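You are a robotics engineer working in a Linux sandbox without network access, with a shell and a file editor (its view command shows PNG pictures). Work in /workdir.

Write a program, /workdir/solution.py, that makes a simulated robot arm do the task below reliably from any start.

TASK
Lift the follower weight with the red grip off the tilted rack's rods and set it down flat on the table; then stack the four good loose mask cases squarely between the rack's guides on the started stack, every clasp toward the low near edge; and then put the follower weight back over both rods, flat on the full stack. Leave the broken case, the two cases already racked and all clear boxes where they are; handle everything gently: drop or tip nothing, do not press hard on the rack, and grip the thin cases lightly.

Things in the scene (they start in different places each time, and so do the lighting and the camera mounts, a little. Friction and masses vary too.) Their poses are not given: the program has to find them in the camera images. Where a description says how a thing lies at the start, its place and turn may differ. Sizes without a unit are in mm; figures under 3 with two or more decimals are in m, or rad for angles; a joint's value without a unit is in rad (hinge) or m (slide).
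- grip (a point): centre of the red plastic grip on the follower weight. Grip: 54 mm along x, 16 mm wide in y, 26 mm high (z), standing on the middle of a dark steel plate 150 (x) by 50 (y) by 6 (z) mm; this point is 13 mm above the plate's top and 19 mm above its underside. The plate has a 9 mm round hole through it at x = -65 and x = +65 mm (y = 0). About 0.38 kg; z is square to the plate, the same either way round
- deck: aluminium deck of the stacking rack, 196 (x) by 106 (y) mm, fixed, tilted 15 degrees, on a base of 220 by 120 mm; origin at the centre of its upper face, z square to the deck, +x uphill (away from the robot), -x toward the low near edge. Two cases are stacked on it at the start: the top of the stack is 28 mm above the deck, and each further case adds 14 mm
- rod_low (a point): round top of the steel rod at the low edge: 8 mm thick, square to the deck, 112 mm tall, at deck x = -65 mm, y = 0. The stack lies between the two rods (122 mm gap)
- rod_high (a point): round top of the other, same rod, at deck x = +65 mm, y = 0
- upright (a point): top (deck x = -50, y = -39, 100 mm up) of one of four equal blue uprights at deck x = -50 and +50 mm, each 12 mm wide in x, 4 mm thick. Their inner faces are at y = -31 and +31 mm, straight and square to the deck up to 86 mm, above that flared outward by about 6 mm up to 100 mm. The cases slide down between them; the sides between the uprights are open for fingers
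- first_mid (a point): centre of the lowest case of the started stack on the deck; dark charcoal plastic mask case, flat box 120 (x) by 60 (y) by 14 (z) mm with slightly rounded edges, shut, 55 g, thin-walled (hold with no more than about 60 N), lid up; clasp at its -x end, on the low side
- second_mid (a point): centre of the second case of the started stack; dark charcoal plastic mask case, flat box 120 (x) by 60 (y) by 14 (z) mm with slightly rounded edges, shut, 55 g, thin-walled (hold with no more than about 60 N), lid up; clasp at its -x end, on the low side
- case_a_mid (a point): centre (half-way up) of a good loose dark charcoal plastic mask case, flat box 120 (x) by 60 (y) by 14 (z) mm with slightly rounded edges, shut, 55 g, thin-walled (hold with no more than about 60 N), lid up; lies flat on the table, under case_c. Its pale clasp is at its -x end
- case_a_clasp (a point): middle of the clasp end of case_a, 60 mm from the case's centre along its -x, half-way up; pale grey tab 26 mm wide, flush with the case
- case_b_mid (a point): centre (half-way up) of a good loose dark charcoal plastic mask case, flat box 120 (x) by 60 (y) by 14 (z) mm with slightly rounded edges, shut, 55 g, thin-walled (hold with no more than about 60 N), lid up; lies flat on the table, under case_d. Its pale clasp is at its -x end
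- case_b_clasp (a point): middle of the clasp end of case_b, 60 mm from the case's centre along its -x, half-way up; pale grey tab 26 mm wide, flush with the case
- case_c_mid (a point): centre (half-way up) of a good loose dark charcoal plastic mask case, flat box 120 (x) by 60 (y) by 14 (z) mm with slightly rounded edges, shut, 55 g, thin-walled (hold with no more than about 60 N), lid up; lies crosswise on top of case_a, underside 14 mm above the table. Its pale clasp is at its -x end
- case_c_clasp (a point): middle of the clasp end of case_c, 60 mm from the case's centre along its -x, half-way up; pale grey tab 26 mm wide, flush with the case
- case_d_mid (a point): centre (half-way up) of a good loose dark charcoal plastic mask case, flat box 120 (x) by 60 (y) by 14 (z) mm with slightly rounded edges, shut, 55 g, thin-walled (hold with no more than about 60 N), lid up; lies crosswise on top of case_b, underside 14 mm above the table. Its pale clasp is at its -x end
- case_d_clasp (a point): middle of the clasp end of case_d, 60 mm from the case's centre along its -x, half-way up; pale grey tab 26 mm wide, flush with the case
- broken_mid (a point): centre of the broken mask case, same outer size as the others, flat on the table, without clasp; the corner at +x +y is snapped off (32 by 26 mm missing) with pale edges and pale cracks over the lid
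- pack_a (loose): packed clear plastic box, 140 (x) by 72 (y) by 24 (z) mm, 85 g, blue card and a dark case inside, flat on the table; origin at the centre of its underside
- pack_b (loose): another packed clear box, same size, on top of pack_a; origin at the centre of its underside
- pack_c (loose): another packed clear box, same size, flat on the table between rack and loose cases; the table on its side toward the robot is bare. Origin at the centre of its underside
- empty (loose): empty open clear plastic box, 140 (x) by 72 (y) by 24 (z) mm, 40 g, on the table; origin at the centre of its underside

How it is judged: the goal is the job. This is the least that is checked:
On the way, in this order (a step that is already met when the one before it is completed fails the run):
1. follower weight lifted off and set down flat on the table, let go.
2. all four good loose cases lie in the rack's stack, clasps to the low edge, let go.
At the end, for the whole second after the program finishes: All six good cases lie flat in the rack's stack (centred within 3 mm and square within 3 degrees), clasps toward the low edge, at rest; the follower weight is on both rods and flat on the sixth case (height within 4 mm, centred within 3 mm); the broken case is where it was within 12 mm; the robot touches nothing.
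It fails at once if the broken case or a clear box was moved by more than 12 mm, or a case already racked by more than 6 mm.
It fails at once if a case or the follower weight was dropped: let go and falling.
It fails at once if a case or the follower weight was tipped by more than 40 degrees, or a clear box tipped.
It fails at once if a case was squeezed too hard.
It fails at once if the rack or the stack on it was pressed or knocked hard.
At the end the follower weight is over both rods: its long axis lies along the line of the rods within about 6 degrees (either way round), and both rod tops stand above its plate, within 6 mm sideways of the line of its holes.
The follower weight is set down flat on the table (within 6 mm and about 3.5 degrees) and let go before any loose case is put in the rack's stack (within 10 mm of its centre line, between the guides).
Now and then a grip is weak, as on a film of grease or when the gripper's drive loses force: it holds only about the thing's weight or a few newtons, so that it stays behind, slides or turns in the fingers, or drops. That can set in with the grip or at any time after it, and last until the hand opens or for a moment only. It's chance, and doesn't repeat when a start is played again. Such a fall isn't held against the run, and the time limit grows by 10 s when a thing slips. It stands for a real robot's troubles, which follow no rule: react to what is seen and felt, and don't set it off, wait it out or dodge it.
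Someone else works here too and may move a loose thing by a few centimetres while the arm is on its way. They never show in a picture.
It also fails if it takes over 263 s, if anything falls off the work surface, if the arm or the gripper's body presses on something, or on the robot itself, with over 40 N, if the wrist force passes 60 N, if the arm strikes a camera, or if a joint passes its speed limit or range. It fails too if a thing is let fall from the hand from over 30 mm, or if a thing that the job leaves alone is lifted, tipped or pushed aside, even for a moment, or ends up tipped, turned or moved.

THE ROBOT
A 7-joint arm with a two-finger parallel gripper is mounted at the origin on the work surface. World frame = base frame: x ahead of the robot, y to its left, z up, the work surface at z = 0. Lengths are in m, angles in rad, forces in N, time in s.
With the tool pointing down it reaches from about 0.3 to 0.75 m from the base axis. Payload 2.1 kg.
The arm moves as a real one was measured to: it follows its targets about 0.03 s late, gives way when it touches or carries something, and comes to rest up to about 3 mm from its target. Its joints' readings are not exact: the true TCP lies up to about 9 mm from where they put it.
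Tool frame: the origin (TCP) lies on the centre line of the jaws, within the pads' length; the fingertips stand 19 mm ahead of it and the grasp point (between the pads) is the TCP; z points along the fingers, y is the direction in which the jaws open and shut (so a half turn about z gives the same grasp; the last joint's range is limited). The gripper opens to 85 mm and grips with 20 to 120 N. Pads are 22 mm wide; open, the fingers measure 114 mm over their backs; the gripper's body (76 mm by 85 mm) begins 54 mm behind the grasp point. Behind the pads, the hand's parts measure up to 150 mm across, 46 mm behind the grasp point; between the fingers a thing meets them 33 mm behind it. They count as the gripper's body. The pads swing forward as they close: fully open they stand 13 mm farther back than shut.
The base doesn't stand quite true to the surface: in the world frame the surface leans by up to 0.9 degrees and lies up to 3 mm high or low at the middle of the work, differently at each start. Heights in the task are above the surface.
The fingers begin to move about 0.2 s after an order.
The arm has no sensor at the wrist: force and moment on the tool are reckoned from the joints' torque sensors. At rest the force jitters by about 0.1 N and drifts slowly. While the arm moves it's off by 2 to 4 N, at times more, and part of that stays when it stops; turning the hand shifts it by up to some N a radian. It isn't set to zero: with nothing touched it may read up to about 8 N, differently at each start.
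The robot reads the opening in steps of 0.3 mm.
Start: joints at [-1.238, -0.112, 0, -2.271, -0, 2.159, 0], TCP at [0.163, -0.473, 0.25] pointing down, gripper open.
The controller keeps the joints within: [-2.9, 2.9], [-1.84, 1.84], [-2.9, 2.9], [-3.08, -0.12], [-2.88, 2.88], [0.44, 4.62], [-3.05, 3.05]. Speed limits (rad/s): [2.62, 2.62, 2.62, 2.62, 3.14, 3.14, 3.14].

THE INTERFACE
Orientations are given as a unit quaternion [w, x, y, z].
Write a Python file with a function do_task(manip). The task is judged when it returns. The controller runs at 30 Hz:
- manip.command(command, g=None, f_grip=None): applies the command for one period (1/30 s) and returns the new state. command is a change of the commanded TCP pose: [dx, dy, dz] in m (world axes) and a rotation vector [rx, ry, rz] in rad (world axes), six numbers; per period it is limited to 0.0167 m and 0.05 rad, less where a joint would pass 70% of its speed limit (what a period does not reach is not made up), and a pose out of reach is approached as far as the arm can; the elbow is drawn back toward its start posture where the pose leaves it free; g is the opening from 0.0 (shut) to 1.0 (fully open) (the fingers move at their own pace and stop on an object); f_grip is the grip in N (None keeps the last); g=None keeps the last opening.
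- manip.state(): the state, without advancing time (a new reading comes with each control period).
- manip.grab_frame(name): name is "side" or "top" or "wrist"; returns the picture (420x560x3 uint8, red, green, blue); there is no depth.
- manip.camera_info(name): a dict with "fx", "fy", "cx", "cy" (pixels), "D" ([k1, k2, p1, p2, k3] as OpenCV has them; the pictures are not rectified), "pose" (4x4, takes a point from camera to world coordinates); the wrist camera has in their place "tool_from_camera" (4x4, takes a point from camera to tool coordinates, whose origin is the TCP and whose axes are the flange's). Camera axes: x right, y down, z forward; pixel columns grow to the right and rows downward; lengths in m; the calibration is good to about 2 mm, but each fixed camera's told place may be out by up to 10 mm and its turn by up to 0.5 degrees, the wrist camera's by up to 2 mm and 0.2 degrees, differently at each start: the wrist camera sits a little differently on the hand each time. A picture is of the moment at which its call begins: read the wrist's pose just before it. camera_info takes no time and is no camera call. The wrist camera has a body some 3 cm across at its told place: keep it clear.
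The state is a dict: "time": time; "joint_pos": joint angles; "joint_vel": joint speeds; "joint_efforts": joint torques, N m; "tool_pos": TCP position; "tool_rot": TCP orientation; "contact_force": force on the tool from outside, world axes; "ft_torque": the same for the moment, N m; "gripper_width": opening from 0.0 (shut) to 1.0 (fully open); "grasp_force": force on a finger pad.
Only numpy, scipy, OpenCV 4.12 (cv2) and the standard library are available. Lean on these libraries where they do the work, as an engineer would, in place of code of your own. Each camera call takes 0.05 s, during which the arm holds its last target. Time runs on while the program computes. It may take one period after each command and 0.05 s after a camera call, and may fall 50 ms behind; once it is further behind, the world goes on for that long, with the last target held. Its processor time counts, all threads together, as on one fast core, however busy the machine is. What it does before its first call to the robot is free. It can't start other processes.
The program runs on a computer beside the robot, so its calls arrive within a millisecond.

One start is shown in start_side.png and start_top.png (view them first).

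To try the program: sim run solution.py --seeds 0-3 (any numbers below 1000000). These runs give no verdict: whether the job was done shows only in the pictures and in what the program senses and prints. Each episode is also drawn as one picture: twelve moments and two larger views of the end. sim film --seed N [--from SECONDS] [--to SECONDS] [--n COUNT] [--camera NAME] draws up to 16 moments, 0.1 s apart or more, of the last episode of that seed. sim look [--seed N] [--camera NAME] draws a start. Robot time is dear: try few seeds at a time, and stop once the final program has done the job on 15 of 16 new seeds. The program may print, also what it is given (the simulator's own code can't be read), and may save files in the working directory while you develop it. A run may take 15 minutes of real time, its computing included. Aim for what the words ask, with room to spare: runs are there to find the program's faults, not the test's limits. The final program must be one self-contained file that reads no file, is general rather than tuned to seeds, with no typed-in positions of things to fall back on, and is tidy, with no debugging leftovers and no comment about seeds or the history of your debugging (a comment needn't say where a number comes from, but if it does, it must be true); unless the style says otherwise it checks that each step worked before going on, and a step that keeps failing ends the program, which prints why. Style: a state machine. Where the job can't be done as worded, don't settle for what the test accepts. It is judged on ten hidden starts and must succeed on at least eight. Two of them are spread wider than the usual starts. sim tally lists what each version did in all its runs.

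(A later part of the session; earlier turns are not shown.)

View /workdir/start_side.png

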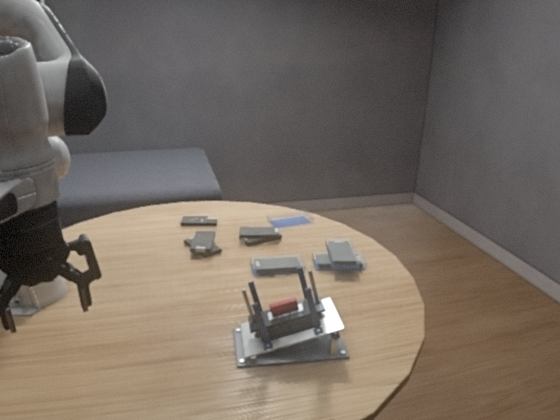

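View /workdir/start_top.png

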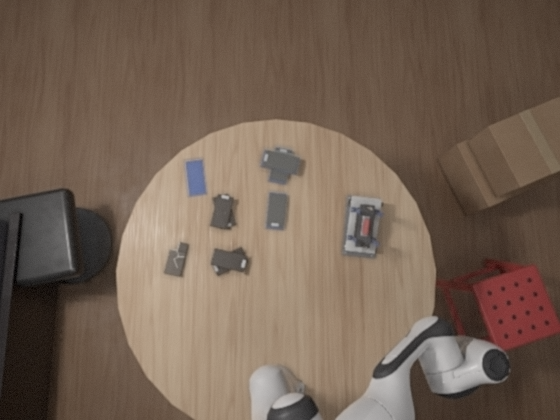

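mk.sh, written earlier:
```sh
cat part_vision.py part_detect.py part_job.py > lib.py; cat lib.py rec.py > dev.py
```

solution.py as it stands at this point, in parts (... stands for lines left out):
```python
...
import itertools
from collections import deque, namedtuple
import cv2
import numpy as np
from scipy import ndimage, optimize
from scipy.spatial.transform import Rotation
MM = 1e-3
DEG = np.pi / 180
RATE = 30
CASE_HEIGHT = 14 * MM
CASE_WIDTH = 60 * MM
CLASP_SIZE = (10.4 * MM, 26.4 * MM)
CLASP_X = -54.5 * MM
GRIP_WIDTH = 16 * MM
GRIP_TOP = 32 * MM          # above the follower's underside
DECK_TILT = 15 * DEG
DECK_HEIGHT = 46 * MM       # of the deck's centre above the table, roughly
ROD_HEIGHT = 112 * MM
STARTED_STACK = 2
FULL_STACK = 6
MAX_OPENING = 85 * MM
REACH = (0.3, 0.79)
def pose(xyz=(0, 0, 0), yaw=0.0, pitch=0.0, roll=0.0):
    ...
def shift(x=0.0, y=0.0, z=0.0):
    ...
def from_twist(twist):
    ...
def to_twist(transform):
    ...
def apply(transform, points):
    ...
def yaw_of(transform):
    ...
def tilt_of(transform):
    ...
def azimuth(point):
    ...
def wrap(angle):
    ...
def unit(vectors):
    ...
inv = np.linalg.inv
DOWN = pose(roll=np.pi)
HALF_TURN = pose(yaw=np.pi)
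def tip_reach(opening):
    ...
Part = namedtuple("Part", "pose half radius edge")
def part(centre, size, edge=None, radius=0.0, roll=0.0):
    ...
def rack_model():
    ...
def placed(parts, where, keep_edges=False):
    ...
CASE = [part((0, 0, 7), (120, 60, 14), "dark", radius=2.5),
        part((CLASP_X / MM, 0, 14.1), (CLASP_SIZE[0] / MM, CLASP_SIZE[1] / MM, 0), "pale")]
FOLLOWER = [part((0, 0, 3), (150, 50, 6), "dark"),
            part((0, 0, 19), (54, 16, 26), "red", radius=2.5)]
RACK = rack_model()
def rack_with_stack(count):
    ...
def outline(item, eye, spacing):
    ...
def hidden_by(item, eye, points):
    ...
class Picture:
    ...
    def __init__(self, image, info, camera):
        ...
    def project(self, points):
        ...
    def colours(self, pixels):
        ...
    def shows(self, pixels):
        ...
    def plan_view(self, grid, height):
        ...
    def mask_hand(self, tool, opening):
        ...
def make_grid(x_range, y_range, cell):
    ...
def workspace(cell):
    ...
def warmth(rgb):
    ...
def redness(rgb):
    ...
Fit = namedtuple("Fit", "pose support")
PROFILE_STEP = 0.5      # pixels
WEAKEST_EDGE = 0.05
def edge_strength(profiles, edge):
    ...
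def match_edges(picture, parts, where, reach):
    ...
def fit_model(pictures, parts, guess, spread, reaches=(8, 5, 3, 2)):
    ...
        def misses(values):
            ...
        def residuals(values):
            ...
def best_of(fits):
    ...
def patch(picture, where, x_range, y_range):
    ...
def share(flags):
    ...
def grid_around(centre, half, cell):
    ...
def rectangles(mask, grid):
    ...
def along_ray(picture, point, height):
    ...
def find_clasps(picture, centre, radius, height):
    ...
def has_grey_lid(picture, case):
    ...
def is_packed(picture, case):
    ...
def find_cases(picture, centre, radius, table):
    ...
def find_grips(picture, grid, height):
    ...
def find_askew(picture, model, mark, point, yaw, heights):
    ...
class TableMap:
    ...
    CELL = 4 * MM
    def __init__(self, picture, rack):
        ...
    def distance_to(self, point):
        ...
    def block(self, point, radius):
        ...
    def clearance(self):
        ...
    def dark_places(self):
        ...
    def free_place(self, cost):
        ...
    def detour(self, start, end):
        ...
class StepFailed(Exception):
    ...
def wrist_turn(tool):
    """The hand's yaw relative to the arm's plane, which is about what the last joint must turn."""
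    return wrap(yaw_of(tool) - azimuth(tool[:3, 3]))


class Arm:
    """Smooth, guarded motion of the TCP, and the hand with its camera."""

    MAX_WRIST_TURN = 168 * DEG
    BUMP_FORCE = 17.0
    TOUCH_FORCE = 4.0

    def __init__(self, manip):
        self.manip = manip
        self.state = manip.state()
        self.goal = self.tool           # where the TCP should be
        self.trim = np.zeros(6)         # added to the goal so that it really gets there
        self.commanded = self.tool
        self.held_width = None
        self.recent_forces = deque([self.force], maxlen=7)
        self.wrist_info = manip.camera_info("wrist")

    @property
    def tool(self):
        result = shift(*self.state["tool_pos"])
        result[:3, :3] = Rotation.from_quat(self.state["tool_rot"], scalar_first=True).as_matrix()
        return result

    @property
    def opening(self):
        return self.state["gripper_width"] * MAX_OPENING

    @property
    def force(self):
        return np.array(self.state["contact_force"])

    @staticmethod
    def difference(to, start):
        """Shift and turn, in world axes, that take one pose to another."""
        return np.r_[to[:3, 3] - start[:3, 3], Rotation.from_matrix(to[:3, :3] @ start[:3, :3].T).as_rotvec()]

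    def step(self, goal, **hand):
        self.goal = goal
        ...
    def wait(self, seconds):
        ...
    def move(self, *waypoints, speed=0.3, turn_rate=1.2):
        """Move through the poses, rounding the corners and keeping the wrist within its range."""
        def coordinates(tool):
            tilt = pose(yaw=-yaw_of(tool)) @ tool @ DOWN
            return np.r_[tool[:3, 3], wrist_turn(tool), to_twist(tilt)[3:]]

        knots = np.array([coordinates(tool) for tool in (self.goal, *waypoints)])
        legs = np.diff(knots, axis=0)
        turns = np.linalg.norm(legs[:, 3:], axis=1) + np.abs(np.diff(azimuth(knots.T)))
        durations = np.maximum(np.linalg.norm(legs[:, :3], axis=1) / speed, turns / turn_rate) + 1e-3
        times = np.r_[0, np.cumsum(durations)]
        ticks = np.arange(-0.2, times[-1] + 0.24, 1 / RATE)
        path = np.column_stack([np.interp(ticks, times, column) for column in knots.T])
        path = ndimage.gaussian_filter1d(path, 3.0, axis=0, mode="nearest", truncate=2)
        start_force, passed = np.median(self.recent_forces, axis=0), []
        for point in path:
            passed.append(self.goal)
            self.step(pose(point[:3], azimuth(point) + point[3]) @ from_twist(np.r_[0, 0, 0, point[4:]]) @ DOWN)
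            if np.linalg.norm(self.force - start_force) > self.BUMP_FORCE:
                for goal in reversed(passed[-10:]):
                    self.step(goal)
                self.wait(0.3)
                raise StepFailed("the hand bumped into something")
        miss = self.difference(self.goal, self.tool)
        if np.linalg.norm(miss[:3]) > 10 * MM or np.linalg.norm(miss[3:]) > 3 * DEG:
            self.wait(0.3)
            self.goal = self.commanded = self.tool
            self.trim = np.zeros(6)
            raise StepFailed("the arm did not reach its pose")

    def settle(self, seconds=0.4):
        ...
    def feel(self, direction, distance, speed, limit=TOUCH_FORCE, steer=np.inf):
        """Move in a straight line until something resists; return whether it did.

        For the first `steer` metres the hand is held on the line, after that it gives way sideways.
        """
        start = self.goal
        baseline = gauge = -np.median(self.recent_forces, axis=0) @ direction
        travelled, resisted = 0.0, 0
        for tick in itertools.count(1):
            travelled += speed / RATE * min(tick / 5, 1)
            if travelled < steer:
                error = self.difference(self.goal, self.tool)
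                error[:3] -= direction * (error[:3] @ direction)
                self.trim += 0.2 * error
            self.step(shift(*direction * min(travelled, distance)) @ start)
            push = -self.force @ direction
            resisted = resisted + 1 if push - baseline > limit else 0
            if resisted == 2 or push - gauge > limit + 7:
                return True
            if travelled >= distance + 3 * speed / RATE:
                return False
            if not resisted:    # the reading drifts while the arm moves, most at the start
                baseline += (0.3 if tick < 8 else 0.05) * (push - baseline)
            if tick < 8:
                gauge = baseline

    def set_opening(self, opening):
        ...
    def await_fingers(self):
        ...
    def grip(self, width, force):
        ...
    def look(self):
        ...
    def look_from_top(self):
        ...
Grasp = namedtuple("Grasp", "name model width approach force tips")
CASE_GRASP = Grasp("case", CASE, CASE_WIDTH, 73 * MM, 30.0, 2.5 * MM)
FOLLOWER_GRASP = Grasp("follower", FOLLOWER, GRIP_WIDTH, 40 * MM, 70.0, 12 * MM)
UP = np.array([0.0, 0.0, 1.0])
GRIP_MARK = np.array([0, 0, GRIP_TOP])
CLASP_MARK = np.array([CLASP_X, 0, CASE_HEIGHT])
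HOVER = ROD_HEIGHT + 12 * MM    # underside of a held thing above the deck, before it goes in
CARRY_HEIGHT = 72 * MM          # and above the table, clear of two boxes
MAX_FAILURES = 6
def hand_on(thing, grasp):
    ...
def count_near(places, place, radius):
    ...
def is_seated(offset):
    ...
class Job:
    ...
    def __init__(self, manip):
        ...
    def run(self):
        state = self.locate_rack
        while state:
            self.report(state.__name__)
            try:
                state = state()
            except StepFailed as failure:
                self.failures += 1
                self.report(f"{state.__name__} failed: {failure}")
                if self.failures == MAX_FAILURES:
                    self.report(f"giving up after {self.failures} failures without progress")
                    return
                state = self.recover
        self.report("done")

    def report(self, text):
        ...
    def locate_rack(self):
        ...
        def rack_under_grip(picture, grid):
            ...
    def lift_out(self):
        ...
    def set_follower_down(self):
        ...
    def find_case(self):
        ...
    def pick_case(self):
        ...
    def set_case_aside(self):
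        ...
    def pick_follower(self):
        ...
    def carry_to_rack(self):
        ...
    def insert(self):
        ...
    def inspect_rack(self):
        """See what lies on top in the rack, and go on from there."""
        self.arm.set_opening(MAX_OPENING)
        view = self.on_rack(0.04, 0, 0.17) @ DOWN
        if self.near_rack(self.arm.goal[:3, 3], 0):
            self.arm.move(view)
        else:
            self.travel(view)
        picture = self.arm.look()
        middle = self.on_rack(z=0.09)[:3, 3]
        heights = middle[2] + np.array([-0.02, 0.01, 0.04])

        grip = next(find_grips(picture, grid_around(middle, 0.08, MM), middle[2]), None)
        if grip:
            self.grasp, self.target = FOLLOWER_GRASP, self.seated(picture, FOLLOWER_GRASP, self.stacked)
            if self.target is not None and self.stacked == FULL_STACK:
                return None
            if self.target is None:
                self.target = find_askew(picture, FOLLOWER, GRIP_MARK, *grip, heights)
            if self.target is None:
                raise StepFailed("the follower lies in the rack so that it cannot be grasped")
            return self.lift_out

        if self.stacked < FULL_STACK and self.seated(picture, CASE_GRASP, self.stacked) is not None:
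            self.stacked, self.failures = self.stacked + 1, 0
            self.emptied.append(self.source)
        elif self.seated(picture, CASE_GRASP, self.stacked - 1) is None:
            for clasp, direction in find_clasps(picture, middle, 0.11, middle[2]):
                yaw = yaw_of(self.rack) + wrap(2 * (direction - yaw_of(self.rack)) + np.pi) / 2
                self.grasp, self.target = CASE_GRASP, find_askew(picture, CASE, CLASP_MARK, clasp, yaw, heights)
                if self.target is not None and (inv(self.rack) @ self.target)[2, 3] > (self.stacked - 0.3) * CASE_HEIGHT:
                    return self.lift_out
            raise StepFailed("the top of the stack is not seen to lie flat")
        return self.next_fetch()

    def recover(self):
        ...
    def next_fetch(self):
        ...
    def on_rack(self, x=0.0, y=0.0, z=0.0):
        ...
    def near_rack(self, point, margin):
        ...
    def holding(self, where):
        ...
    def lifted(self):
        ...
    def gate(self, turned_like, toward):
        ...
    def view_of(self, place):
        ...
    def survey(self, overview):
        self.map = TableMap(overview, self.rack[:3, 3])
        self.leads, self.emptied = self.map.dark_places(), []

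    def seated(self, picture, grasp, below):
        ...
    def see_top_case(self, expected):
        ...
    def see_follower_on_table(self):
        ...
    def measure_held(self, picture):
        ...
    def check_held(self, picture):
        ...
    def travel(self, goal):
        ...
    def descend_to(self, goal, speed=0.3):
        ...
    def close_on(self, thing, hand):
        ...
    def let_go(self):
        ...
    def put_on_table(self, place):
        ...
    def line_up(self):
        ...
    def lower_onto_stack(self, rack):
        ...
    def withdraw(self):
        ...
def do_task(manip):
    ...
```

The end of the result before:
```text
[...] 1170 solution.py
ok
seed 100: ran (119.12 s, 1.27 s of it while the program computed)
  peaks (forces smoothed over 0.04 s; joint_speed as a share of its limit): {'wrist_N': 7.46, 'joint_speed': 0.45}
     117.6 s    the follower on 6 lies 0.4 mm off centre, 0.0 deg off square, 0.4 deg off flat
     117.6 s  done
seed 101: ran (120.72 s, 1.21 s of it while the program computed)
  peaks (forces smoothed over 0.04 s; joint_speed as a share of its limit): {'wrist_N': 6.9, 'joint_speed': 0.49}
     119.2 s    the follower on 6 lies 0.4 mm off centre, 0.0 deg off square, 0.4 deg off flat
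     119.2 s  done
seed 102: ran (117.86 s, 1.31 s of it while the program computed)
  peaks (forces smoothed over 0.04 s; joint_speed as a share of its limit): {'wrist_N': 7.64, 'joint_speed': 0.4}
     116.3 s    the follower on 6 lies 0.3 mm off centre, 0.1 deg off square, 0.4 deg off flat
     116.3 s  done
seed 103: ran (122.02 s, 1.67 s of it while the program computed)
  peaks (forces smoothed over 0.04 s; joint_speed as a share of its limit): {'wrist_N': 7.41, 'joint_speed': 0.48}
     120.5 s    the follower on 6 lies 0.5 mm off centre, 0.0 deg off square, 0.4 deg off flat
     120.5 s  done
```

```bash
cd /workdir; python3 - <<'E'
s=open('part_job.py').read()
def rep(a,b):
    global s
    assert s.count(a)==1,a
    s=s.replace(a,b)
rep('''            if resisted == 2 or push - gauge > limit + 7:
                return True
''','''            if resisted == 2 or push - gauge > limit + 7:
                self.wait(0.17)     # a real contact lasts when the arm stops
                if -self.steady_force @ direction - min(baseline, gauge) > 0.6 * limit:
                    return True
                resisted = 0
''')
rep('''    @staticmethod
''','''    @property
    def steady_force(self):
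        return np.median(self.recent_forces, axis=0)

    @staticmethod
''')
rep("start_force, passed = np.median(self.recent_forces, axis=0), []","start_force, passed = self.steady_force, []")
rep("-np.median(self.recent_forces, axis=0) @ direction","-self.steady_force @ direction")
rep('''        self.leads, self.emptied = self.map''','''        self.leads, self.emptied = self.map''')
rep('''                if self.target is not None and (inv(self.rack) @ self.target)[2, 3] > (self.stacked - 0.3) * CASE_HEIGHT:
''','''                top_of_stack = self.on_rack(z=self.stacked * CASE_HEIGHT)
                if self.target is not None and (inv(top_of_stack) @ self.target)[2, 3] > -4 * MM:
''')
rep('''        self.report("done")''','''        self.report("done")''')
open('part_job.py','w').write(s)
E
sh mk.sh; awk 'length>120{print FILENAME": "FNR}' solution.py; grep -c DBG solution.py; sed -n '440,900p' solution.py
```

```text
0
        if 35 * MM < length < 85 * MM and 10 * MM < width < 40 * MM:
            top = np.r_[points.mean(0), height]
            yaw = azimuth(axes[:, 1] * np.sign(axes[:, 1] @ top[:2]))
            plate = pose(top, yaw) @ shift(z=-20 * MM)
            ends = np.vstack([patch(picture, plate, span, (-15, 15)) for span in ((-65, -45), (45, 65))])
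            if share(warmth(ends) < 0.07) > 0.65:
                yield top, yaw


def find_askew(picture, model, mark, point, yaw, heights):
    """Pose of a thing that may lie at any tilt, given where a mark on it shows; None if nothing fits."""
    angles = np.array([-36, -12, 12]) * DEG, np.array([-22, 0, 22]) * DEG
    spread = (8, 8, 12, 12, 12, 8)
    fits = [fit_model([picture], model, pose(along_ray(picture, point, height), yaw, pitch, roll) @ shift(*-mark),
                      spread, (14, 7, 3))
            for height, pitch, roll in itertools.product(heights, *angles)]
    fit = fit_model([picture], model, best_of(fits).pose, spread, (5, 3, 2))
    return fit.pose if fit.support.min() > 0.5 and tilt_of(fit.pose) < 50 * DEG else None


class TableMap:
    """What the top camera shows of the table in front of the robot."""

    CELL = 4 * MM

    def __init__(self, picture, rack):
        self.grid = workspace(self.CELL)
        self.radius = np.linalg.norm(self.grid, axis=2)
        rgb = picture.plan_view(self.grid, CASE_HEIGHT)[0]
        wood = np.median(rgb[(self.radius < 0.6) & (np.abs(self.grid[..., 1]) < self.grid[..., 0])], axis=0)
        light, warm = rgb.mean(2) / wood.mean(), warmth(rgb) / warmth(wood)
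        grey = ndimage.binary_opening((warm < 0.7) & (light < 0.95), np.ones((4, 4)))
        self.blocked = grey | ndimage.binary_opening(light < 0.45, np.ones((4, 4)))
        # What runs out of the map is the arm, or lies beyond the table.
        rim = np.pad(np.zeros(np.subtract(grey.shape, 2), bool), 1, constant_values=True)
        things = grey & ~ndimage.binary_propagation(rim & grey, mask=grey)
        self.charcoal = things * (1 - light + np.minimum(warm, 0)) * (self.distance_to(rack) > 0.13)
        self.middle_of_things = self.grid[things].mean(0)
        self.block(rack, 0.1)

    def distance_to(self, point):
        return np.linalg.norm(self.grid - point[:2], axis=2)

    def block(self, point, radius):
        self.blocked |= self.distance_to(point) < radius

    def clearance(self):
        return ndimage.distance_transform_edt(~self.blocked) * self.CELL

    def dark_places(self):
        """Places within reach that may hold a case, the darkest first."""
        score = ndimage.uniform_filter(self.charcoal, 13)
        score[(self.radius < REACH[0]) | (self.radius > REACH[1])] = 0
        places = []
        while score.max() > 0.1 and len(places) < 6:
            places.append(self.grid[np.unravel_index(score.argmax(), score.shape)])
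            score[self.distance_to(places[-1]) < 0.09] = 0
        return places

    def free_place(self, cost):
        """The place in easy reach with room around it for which cost is least."""
        cost = cost + 10 * np.maximum(0.15 - self.clearance(), 0)
        cost[(self.radius < 0.38) | (self.radius > 0.56) | (self.grid[..., 0] < 0.28)] = np.inf
        return self.grid[np.unravel_index(cost.argmin(), cost.shape)]

    def detour(self, start, end):
        """The via point that keeps a path short and over bare table."""
        vias = self.grid[::6, ::6].reshape(-1, 1, 2)
        near_things = (self.clearance() < 0.06) * 4.0 + (self.radius < 0.36) * 100.0 + 1
        cost = 0
        for point in (start[:2], end[:2]):
            line = vias + np.linspace(0, 1, 30)[:, None] * (point - vias)
            cells = ((line - self.grid[0, 0]) / self.CELL).transpose(2, 0, 1)
            rate = ndimage.map_coordinates(near_things, cells, order=0, mode="nearest").mean(1)
            cost = cost + rate * np.linalg.norm(point - vias[:, 0], axis=1)
        return vias[np.argmin(cost), 0]


# --------------------------------------------------------------------- arm

class StepFailed(Exception):
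    """A step did not have the effect it should have had."""


def wrist_turn(tool):
    """The hand's yaw relative to the arm's plane, which is about what the last joint must turn."""
    return wrap(yaw_of(tool) - azimuth(tool[:3, 3]))


class Arm:
    """Smooth, guarded motion of the TCP, and the hand with its camera."""

    MAX_WRIST_TURN = 168 * DEG
    BUMP_FORCE = 17.0
    TOUCH_FORCE = 4.0

    def __init__(self, manip):
        self.manip = manip
        self.state = manip.state()
        self.goal = self.tool           # where the TCP should be
        self.trim = np.zeros(6)         # added to the goal so that it really gets there
        self.commanded = self.tool
        self.held_width = None
        self.recent_forces = deque([self.force], maxlen=7)
        self.wrist_info = manip.camera_info("wrist")

    @property
    def tool(self):
        result = shift(*self.state["tool_pos"])
        result[:3, :3] = Rotation.from_quat(self.state["tool_rot"], scalar_first=True).as_matrix()
        return result

    @property
    def opening(self):
        return self.state["gripper_width"] * MAX_OPENING

    @property
    def force(self):
        return np.array(self.state["contact_force"])

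    @property
    def steady_force(self):
        return np.median(self.recent_forces, axis=0)

    @staticmethod
    def difference(to, start):
        """Shift and turn, in world axes, that take one pose to another."""
        return np.r_[to[:3, 3] - start[:3, 3], Rotation.from_matrix(to[:3, :3] @ start[:3, :3].T).as_rotvec()]

    def step(self, goal, **hand):
        self.goal = goal
        target = shift(*(goal[:3, 3] + self.trim[:3]))
        target[:3, :3] = Rotation.from_rotvec(self.trim[3:]).as_matrix() @ goal[:3, :3]
        self.state = self.manip.command(self.difference(target, self.commanded), **hand)
        self.commanded = target
        self.recent_forces.append(self.force)
        if self.held_width and self.opening < self.held_width - 5 * MM:
            self.held_width = None
            raise StepFailed("it slipped out of the fingers")

    def wait(self, seconds):
        for _ in range(round(seconds * RATE)):
            self.step(self.goal)

    def move(self, *waypoints, speed=0.3, turn_rate=1.2):
        """Move through the poses, rounding the corners and keeping the wrist within its range."""
        def coordinates(tool):
            tilt = pose(yaw=-yaw_of(tool)) @ tool @ DOWN
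            return np.r_[tool[:3, 3], wrist_turn(tool), to_twist(tilt)[3:]]

        knots = np.array([coordinates(tool) for tool in (self.goal, *waypoints)])
        legs = np.diff(knots, axis=0)
        turns = np.linalg.norm(legs[:, 3:], axis=1) + np.abs(np.diff(azimuth(knots.T)))
        durations = np.maximum(np.linalg.norm(legs[:, :3], axis=1) / speed, turns / turn_rate) + 1e-3
        times = np.r_[0, np.cumsum(durations)]
        ticks = np.arange(-0.2, times[-1] + 0.24, 1 / RATE)
        path = np.column_stack([np.interp(ticks, times, column) for column in knots.T])
        path = ndimage.gaussian_filter1d(path, 3.0, axis=0, mode="nearest", truncate=2)
        start_force, passed = self.steady_force, []
        for point in path:
            passed.append(self.goal)
            self.step(pose(point[:3], azimuth(point) + point[3]) @ from_twist(np.r_[0, 0, 0, point[4:]]) @ DOWN)
            if np.linalg.norm(self.force - start_force) > self.BUMP_FORCE:
                for goal in reversed(passed[-10:]):
                    self.step(goal)
                self.wait(0.3)
                raise StepFailed("the hand bumped into something")
        miss = self.difference(self.goal, self.tool)
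        if np.linalg.norm(miss[:3]) > 10 * MM or np.linalg.norm(miss[3:]) > 3 * DEG:
            self.wait(0.3)
            self.goal = self.commanded = self.tool
            self.trim = np.zeros(6)
            raise StepFailed("the arm did not reach its pose")

    def settle(self, seconds=0.4):
        """Work off the error that friction and load leave after a move."""
        for _ in range(round(seconds * RATE)):
            self.trim += 0.2 * self.difference(self.goal, self.tool)
            self.step(self.goal)

    def feel(self, direction, distance, speed, limit=TOUCH_FORCE, steer=np.inf):
        """Move in a straight line until something resists; return whether it did.

        For the first `steer` metres the hand is held on the line, after that it gives way sideways.
        """
        start = self.goal
        baseline = gauge = -self.steady_force @ direction
        travelled, resisted = 0.0, 0
        for tick in itertools.count(1):
            travelled += speed / RATE * min(tick / 5, 1)
            if travelled < steer:
                error = self.difference(self.goal, self.tool)
                error[:3] -= direction * (error[:3] @ direction)
                self.trim += 0.2 * error
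            self.step(shift(*direction * min(travelled, distance)) @ start)
            push = -self.force @ direction
            resisted = resisted + 1 if push - baseline > limit else 0
            if resisted == 2 or push - gauge > limit + 7:
                self.wait(0.17)     # a real contact lasts when the arm stops
                if -self.steady_force @ direction - min(baseline, gauge) > 0.6 * limit:
                    return True
                resisted = 0
            if travelled >= distance + 3 * speed / RATE:
                return False
            if not resisted:    # the reading drifts while the arm moves, most at the start
                baseline += (0.3 if tick < 8 else 0.05) * (push - baseline)
            if tick < 8:
                gauge = baseline

    def set_opening(self, opening):
        """Start the fingers toward an opening."""
        self.held_width = None
        self.step(self.goal, g=opening / MAX_OPENING)

    def await_fingers(self):
        self.wait(0.25)
        for _ in range(RATE):
            before = self.opening
            self.wait(0.1)
            if abs(self.opening - before) < 0.4 * MM:
                return

    def grip(self, width, force):
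        self.step(self.goal, g=0.0, f_grip=force)
        self.await_fingers()
        if abs(self.opening - width) > 3.5 * MM:
            raise StepFailed(f"the fingers closed to {self.opening / MM:.0f} mm, not {width / MM:.0f} mm")
        if self.state["grasp_force"] < 0.4 * force:
            raise StepFailed("the grip is weak")
        self.held_width = width

    def look(self):
        self.wait(0.1)
        self.state = self.manip.state()
        tool = self.tool
        picture = Picture(self.manip.grab_frame("wrist"), self.wrist_info,
                          tool @ np.asarray(self.wrist_info["tool_from_camera"]))
        picture.mask_hand(tool, self.opening)
        return picture

    def look_from_top(self):
        info = self.manip.camera_info("top")
        return Picture(self.manip.grab_frame("top"), info, np.asarray(info["pose"]))


# --------------------------------------------------------------------- job

# How a thing is held: its width, the opening to approach it with, the grip
# force, and how far above its underside the fingertips stay.
Grasp = namedtuple("Grasp", "name model width approach force tips")
CASE_GRASP = Grasp("case", CASE, CASE_WIDTH, 73 * MM, 30.0, 2.5 * MM)
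FOLLOWER_GRASP = Grasp("follower", FOLLOWER, GRIP_WIDTH, 40 * MM, 70.0, 12 * MM)

UP = np.array([0.0, 0.0, 1.0])
GRIP_MARK = np.array([0, 0, GRIP_TOP])
CLASP_MARK = np.array([CLASP_X, 0, CASE_HEIGHT])
HOVER = ROD_HEIGHT + 12 * MM    # underside of a held thing above the deck, before it goes in
CARRY_HEIGHT = 72 * MM          # and above the table, clear of two boxes
MAX_FAILURES = 6


def hand_on(thing, grasp):
    """The TCP pose for grasping a thing."""
    return thing @ shift(z=grasp.tips + tip_reach(grasp.width)) @ DOWN


def count_near(places, place, radius):
    return sum(np.linalg.norm(other - place) < radius for other in places)


def is_seated(offset):
    """Whether a thing, at this offset from its place on the stack, lies flat and square on it."""
    return (np.abs(offset[:2, 3]).max() < 3 * MM and -5 * MM < offset[2, 3] < 4 * MM
            and tilt_of(offset) < 3 * DEG and abs(yaw_of(offset)) < 3 * DEG)


class Job:
    """State machine: each state is a method that returns the next state, or None at the end.

    A state that finds its work undone raises StepFailed, which leads to `recover`.
    """

    def __init__(self, manip):
        self.arm = Arm(manip)
        self.park = self.arm.tool
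        self.map = None
        self.rack = None
        self.table = 0.0                # height of the table, as the arm reckons it
        self.stacked = STARTED_STACK
        self.follower_place = None
        self.follower_parked = False
        self.leads = []                 # places where loose cases may lie
        self.emptied = []               # places that the stacked cases came from
        self.source = None              # and the place of the last case picked
        self.sidesteps = [0, 0.03, -0.03]   # where along a case to grasp it; the first is in use
        self.target = None              # pose of the thing to grasp next
        self.grasp = None
        self.in_hand = None             # pose of the held thing in the tool frame
        self.failures = 0

    def run(self):
        state = self.locate_rack
        while state:
            self.report(state.__name__)
            try:
                state = state()
            except StepFailed as failure:
                self.failures += 1
                self.report(f"{state.__name__} failed: {failure}")
                if self.failures == MAX_FAILURES:
                    self.report(f"giving up after {self.failures} failures without progress")
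                    return
                state = self.recover
        self.report("done")

    def report(self, text):
        print(f"{self.arm.state['time']:6.1f} s  {text}")

    # ---- states

    def locate_rack(self):
        """Find the rack by the red grip, then measure it from three sides."""
        grip_height = STARTED_STACK * CASE_HEIGHT + GRIP_TOP

        def rack_under_grip(picture, grid):
            grip = next(find_grips(picture, grid, DECK_HEIGHT + grip_height * np.cos(DECK_TILT)), None)
            if not grip:
                raise StepFailed("the red grip is not to be seen")
            return pose(*grip, -DECK_TILT) @ shift(z=-grip_height)

        overview = self.arm.look_from_top()
        rack = rack_under_grip(overview, workspace(2 * MM))
        self.arm.move(rack @ shift(0.02, 0, 0.21) @ DOWN)
        pictures = [self.arm.look()]
        model = rack_with_stack(STARTED_STACK) + placed(FOLLOWER, shift(z=STARTED_STACK * CASE_HEIGHT), True)
        rack = rack_under_grip(pictures[0], grid_around(rack[:3, 3], 0.1, MM))
        fit = fit_model(pictures, model, rack, (8, 8, 8, 1, 1, 5), (12, 8, 4, 2))
        for side in (-1, 1):
            if fit.support[0] > 0.5:
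                self.arm.move(fit.pose @ shift(0.04, side * 0.03, 0.16) @ DOWN)
                pictures.append(self.arm.look())
                fit = fit_model(pictures, model, fit.pose, (5, 5, 5, 1, 1, 3), (6, 3, 2))
        if fit.support[0] < 0.7:
            raise StepFailed("the rack's model does not fit the pictures")
        self.rack = fit.pose
        self.table = self.rack[2, 3] - DECK_HEIGHT
        self.survey(overview)
        self.follower_place = self.rack[:2, 3]
        self.grasp, self.target = FOLLOWER_GRASP, self.on_rack(z=STARTED_STACK * CASE_HEIGHT)
        return self.lift_out

    def lift_out(self):
        """Take the target out of the rack, with the hand along the rods."""
        self.arm.set_opening(self.grasp.approach)
        lean = inv(self.target) @ self.rack
        tips = self.target @ pose((0, 0, self.grasp.tips), pitch=np.arctan2(lean[0, 2], lean[2, 2]))
        hand = tips @ shift(z=tip_reach(self.grasp.width)) @ DOWN
        depth = HOVER + 10 * MM - (inv(self.rack) @ tips)[2, 3]
        self.arm.move(hand @ shift(z=-max(depth, 0.04)), hand @ shift(z=-0.035), speed=0.12)
        if not self.close_on(self.target, hand):
            raise StepFailed(f"the fingers landed on something beside the {self.grasp.name}")
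        self.withdraw()
        self.measure_held(self.arm.look())
        return self.set_follower_down if self.grasp is FOLLOWER_GRASP else self.set_case_aside

    def set_follower_down(self):
        """Park the follower near the rack, out of the cases' way."""
        cost = self.map.distance_to(self.rack[:3, 3]) - 0.7 * self.map.distance_to(self.map.middle_of_things)
        self.follower_place = self.map.free_place(cost)
        self.put_on_table(self.follower_place)
        self.arm.set_opening(MAX_OPENING)
        self.arm.await_fingers()
        if tilt_of(self.see_follower_on_table()) > 3 * DEG:
            raise StepFailed("the follower does not lie flat on the table")
        self.map.block(self.follower_place, 0.07)
        if not self.follower_parked:
            self.follower_parked, self.failures = True, 0
        return self.next_fetch()

    def find_case(self):
        """Look at the places that may hold a case until an uncovered one is seen."""
        self.arm.set_opening(MAX_OPENING)
        visited = []
        while self.leads:
            place = self.leads.pop(0)
            if count_near(self.emptied, place, 0.05) >= 2 or count_near(visited, place, 0.04):
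                continue
            visited.append(place)
            self.travel(self.view_of(place))
            cases = [case for case in find_cases(self.arm.look(), place, 0.24, self.table)
                     if not self.near_rack(case[:3, 3], 0) and np.linalg.norm(case[:2, 3]) < REACH[1]]
            here = [case for case in cases if np.linalg.norm(case[:2, 3] - place) < 0.07]
            self.leads = [case[:2, 3] for case in here + cases] + self.leads
            if here:
                self.target = here[0]
                return self.pick_case
        self.travel(self.park)
        self.survey(self.arm.look_from_top())
        self.arm.move(self.view_of(self.rack[:2, 3]))
        raise StepFailed("no loose case was found")

    def pick_case(self):
        """Take the top case of a pile, with its clasp toward the camera if the wrist can turn so far."""
        self.grasp = CASE_GRASP
        case = self.target
        flipped = abs(wrist_turn(case)) > Arm.MAX_WRIST_TURN
        turn = HALF_TURN if flipped else np.eye(4)
        self.descend_to(hand_on(case @ turn, CASE_GRASP) @ shift(0.02, 0, -0.075))
        case = self.see_top_case(case)
        if abs(wrist_turn(case @ turn)) > Arm.MAX_WRIST_TURN + 3 * DEG:
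            raise StepFailed("the case has turned beyond the wrist's range")

        # The lid's height is felt, since in a pile the two outlines run together.
        self.arm.set_opening(45 * MM)
        self.descend_to(case @ turn @ shift(z=CASE_HEIGHT + tip_reach(45 * MM) + 17 * MM) @ DOWN, speed=0.12)
        if not self.arm.feel(-UP, 24 * MM, 0.013):
            raise StepFailed("the case's lid was not felt")
        underside = self.arm.tool[2, 3] - tip_reach(self.arm.opening) - CASE_HEIGHT
        if underside - case[2, 3] > 11 * MM:
            raise StepFailed("something lies on the case")
        self.arm.move(shift(z=10 * MM) @ self.arm.goal)
        self.arm.set_opening(CASE_GRASP.approach)
        self.arm.await_fingers()

        fit = fit_model([self.arm.look()], CASE, case, (4, 4, 3, 0.3, 0.3, 2), (10, 6, 3, 2))
        if fit.support[0] < 0.35 or fit.support[1] < (0 if flipped else 0.4):
            raise StepFailed("the case is no longer where it was seen")
        case = fit.pose
        case[2, 3] = underside
        if not self.close_on(case, hand_on(case @ turn @ shift(self.sidesteps[0]), CASE_GRASP)):
            self.sidesteps.append(self.sidesteps.pop(0))
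            raise StepFailed("the fingers landed on something beside the case")
        self.source = case[:2, 3]
        self.arm.move(shift(z=30 * MM) @ self.arm.goal, speed=0.1)
        if flipped or self.sidesteps[0]:
            self.sidesteps.sort(key=abs)
            return self.set_case_aside
        self.check_held(self.arm.look())
        return self.carry_to_rack

    def set_case_aside(self):
        """Lay the case on bare table, turned so that it can be taken properly."""
        place = self.map.free_place(self.map.distance_to(self.arm.goal[:3, 3]))
        self.put_on_table(place)
        self.leads.insert(0, place)
        return self.find_case

    def pick_follower(self):
        self.grasp = FOLLOWER_GRASP
        self.arm.set_opening(MAX_OPENING)
        self.travel(self.view_of(self.follower_place))
        try:
            follower = self.see_follower_on_table()
        except StepFailed:
            self.travel(self.park)
            grips = find_grips(self.arm.look_from_top(), workspace(2 * MM), GRIP_TOP)
            self.follower_place = next((top[:2] for top, _ in grips), self.follower_place)
            raise
        self.arm.set_opening(FOLLOWER_GRASP.approach)
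        self.descend_to(hand_on(follower, FOLLOWER_GRASP) @ shift(z=-0.05))
        follower = self.see_follower_on_table()
```

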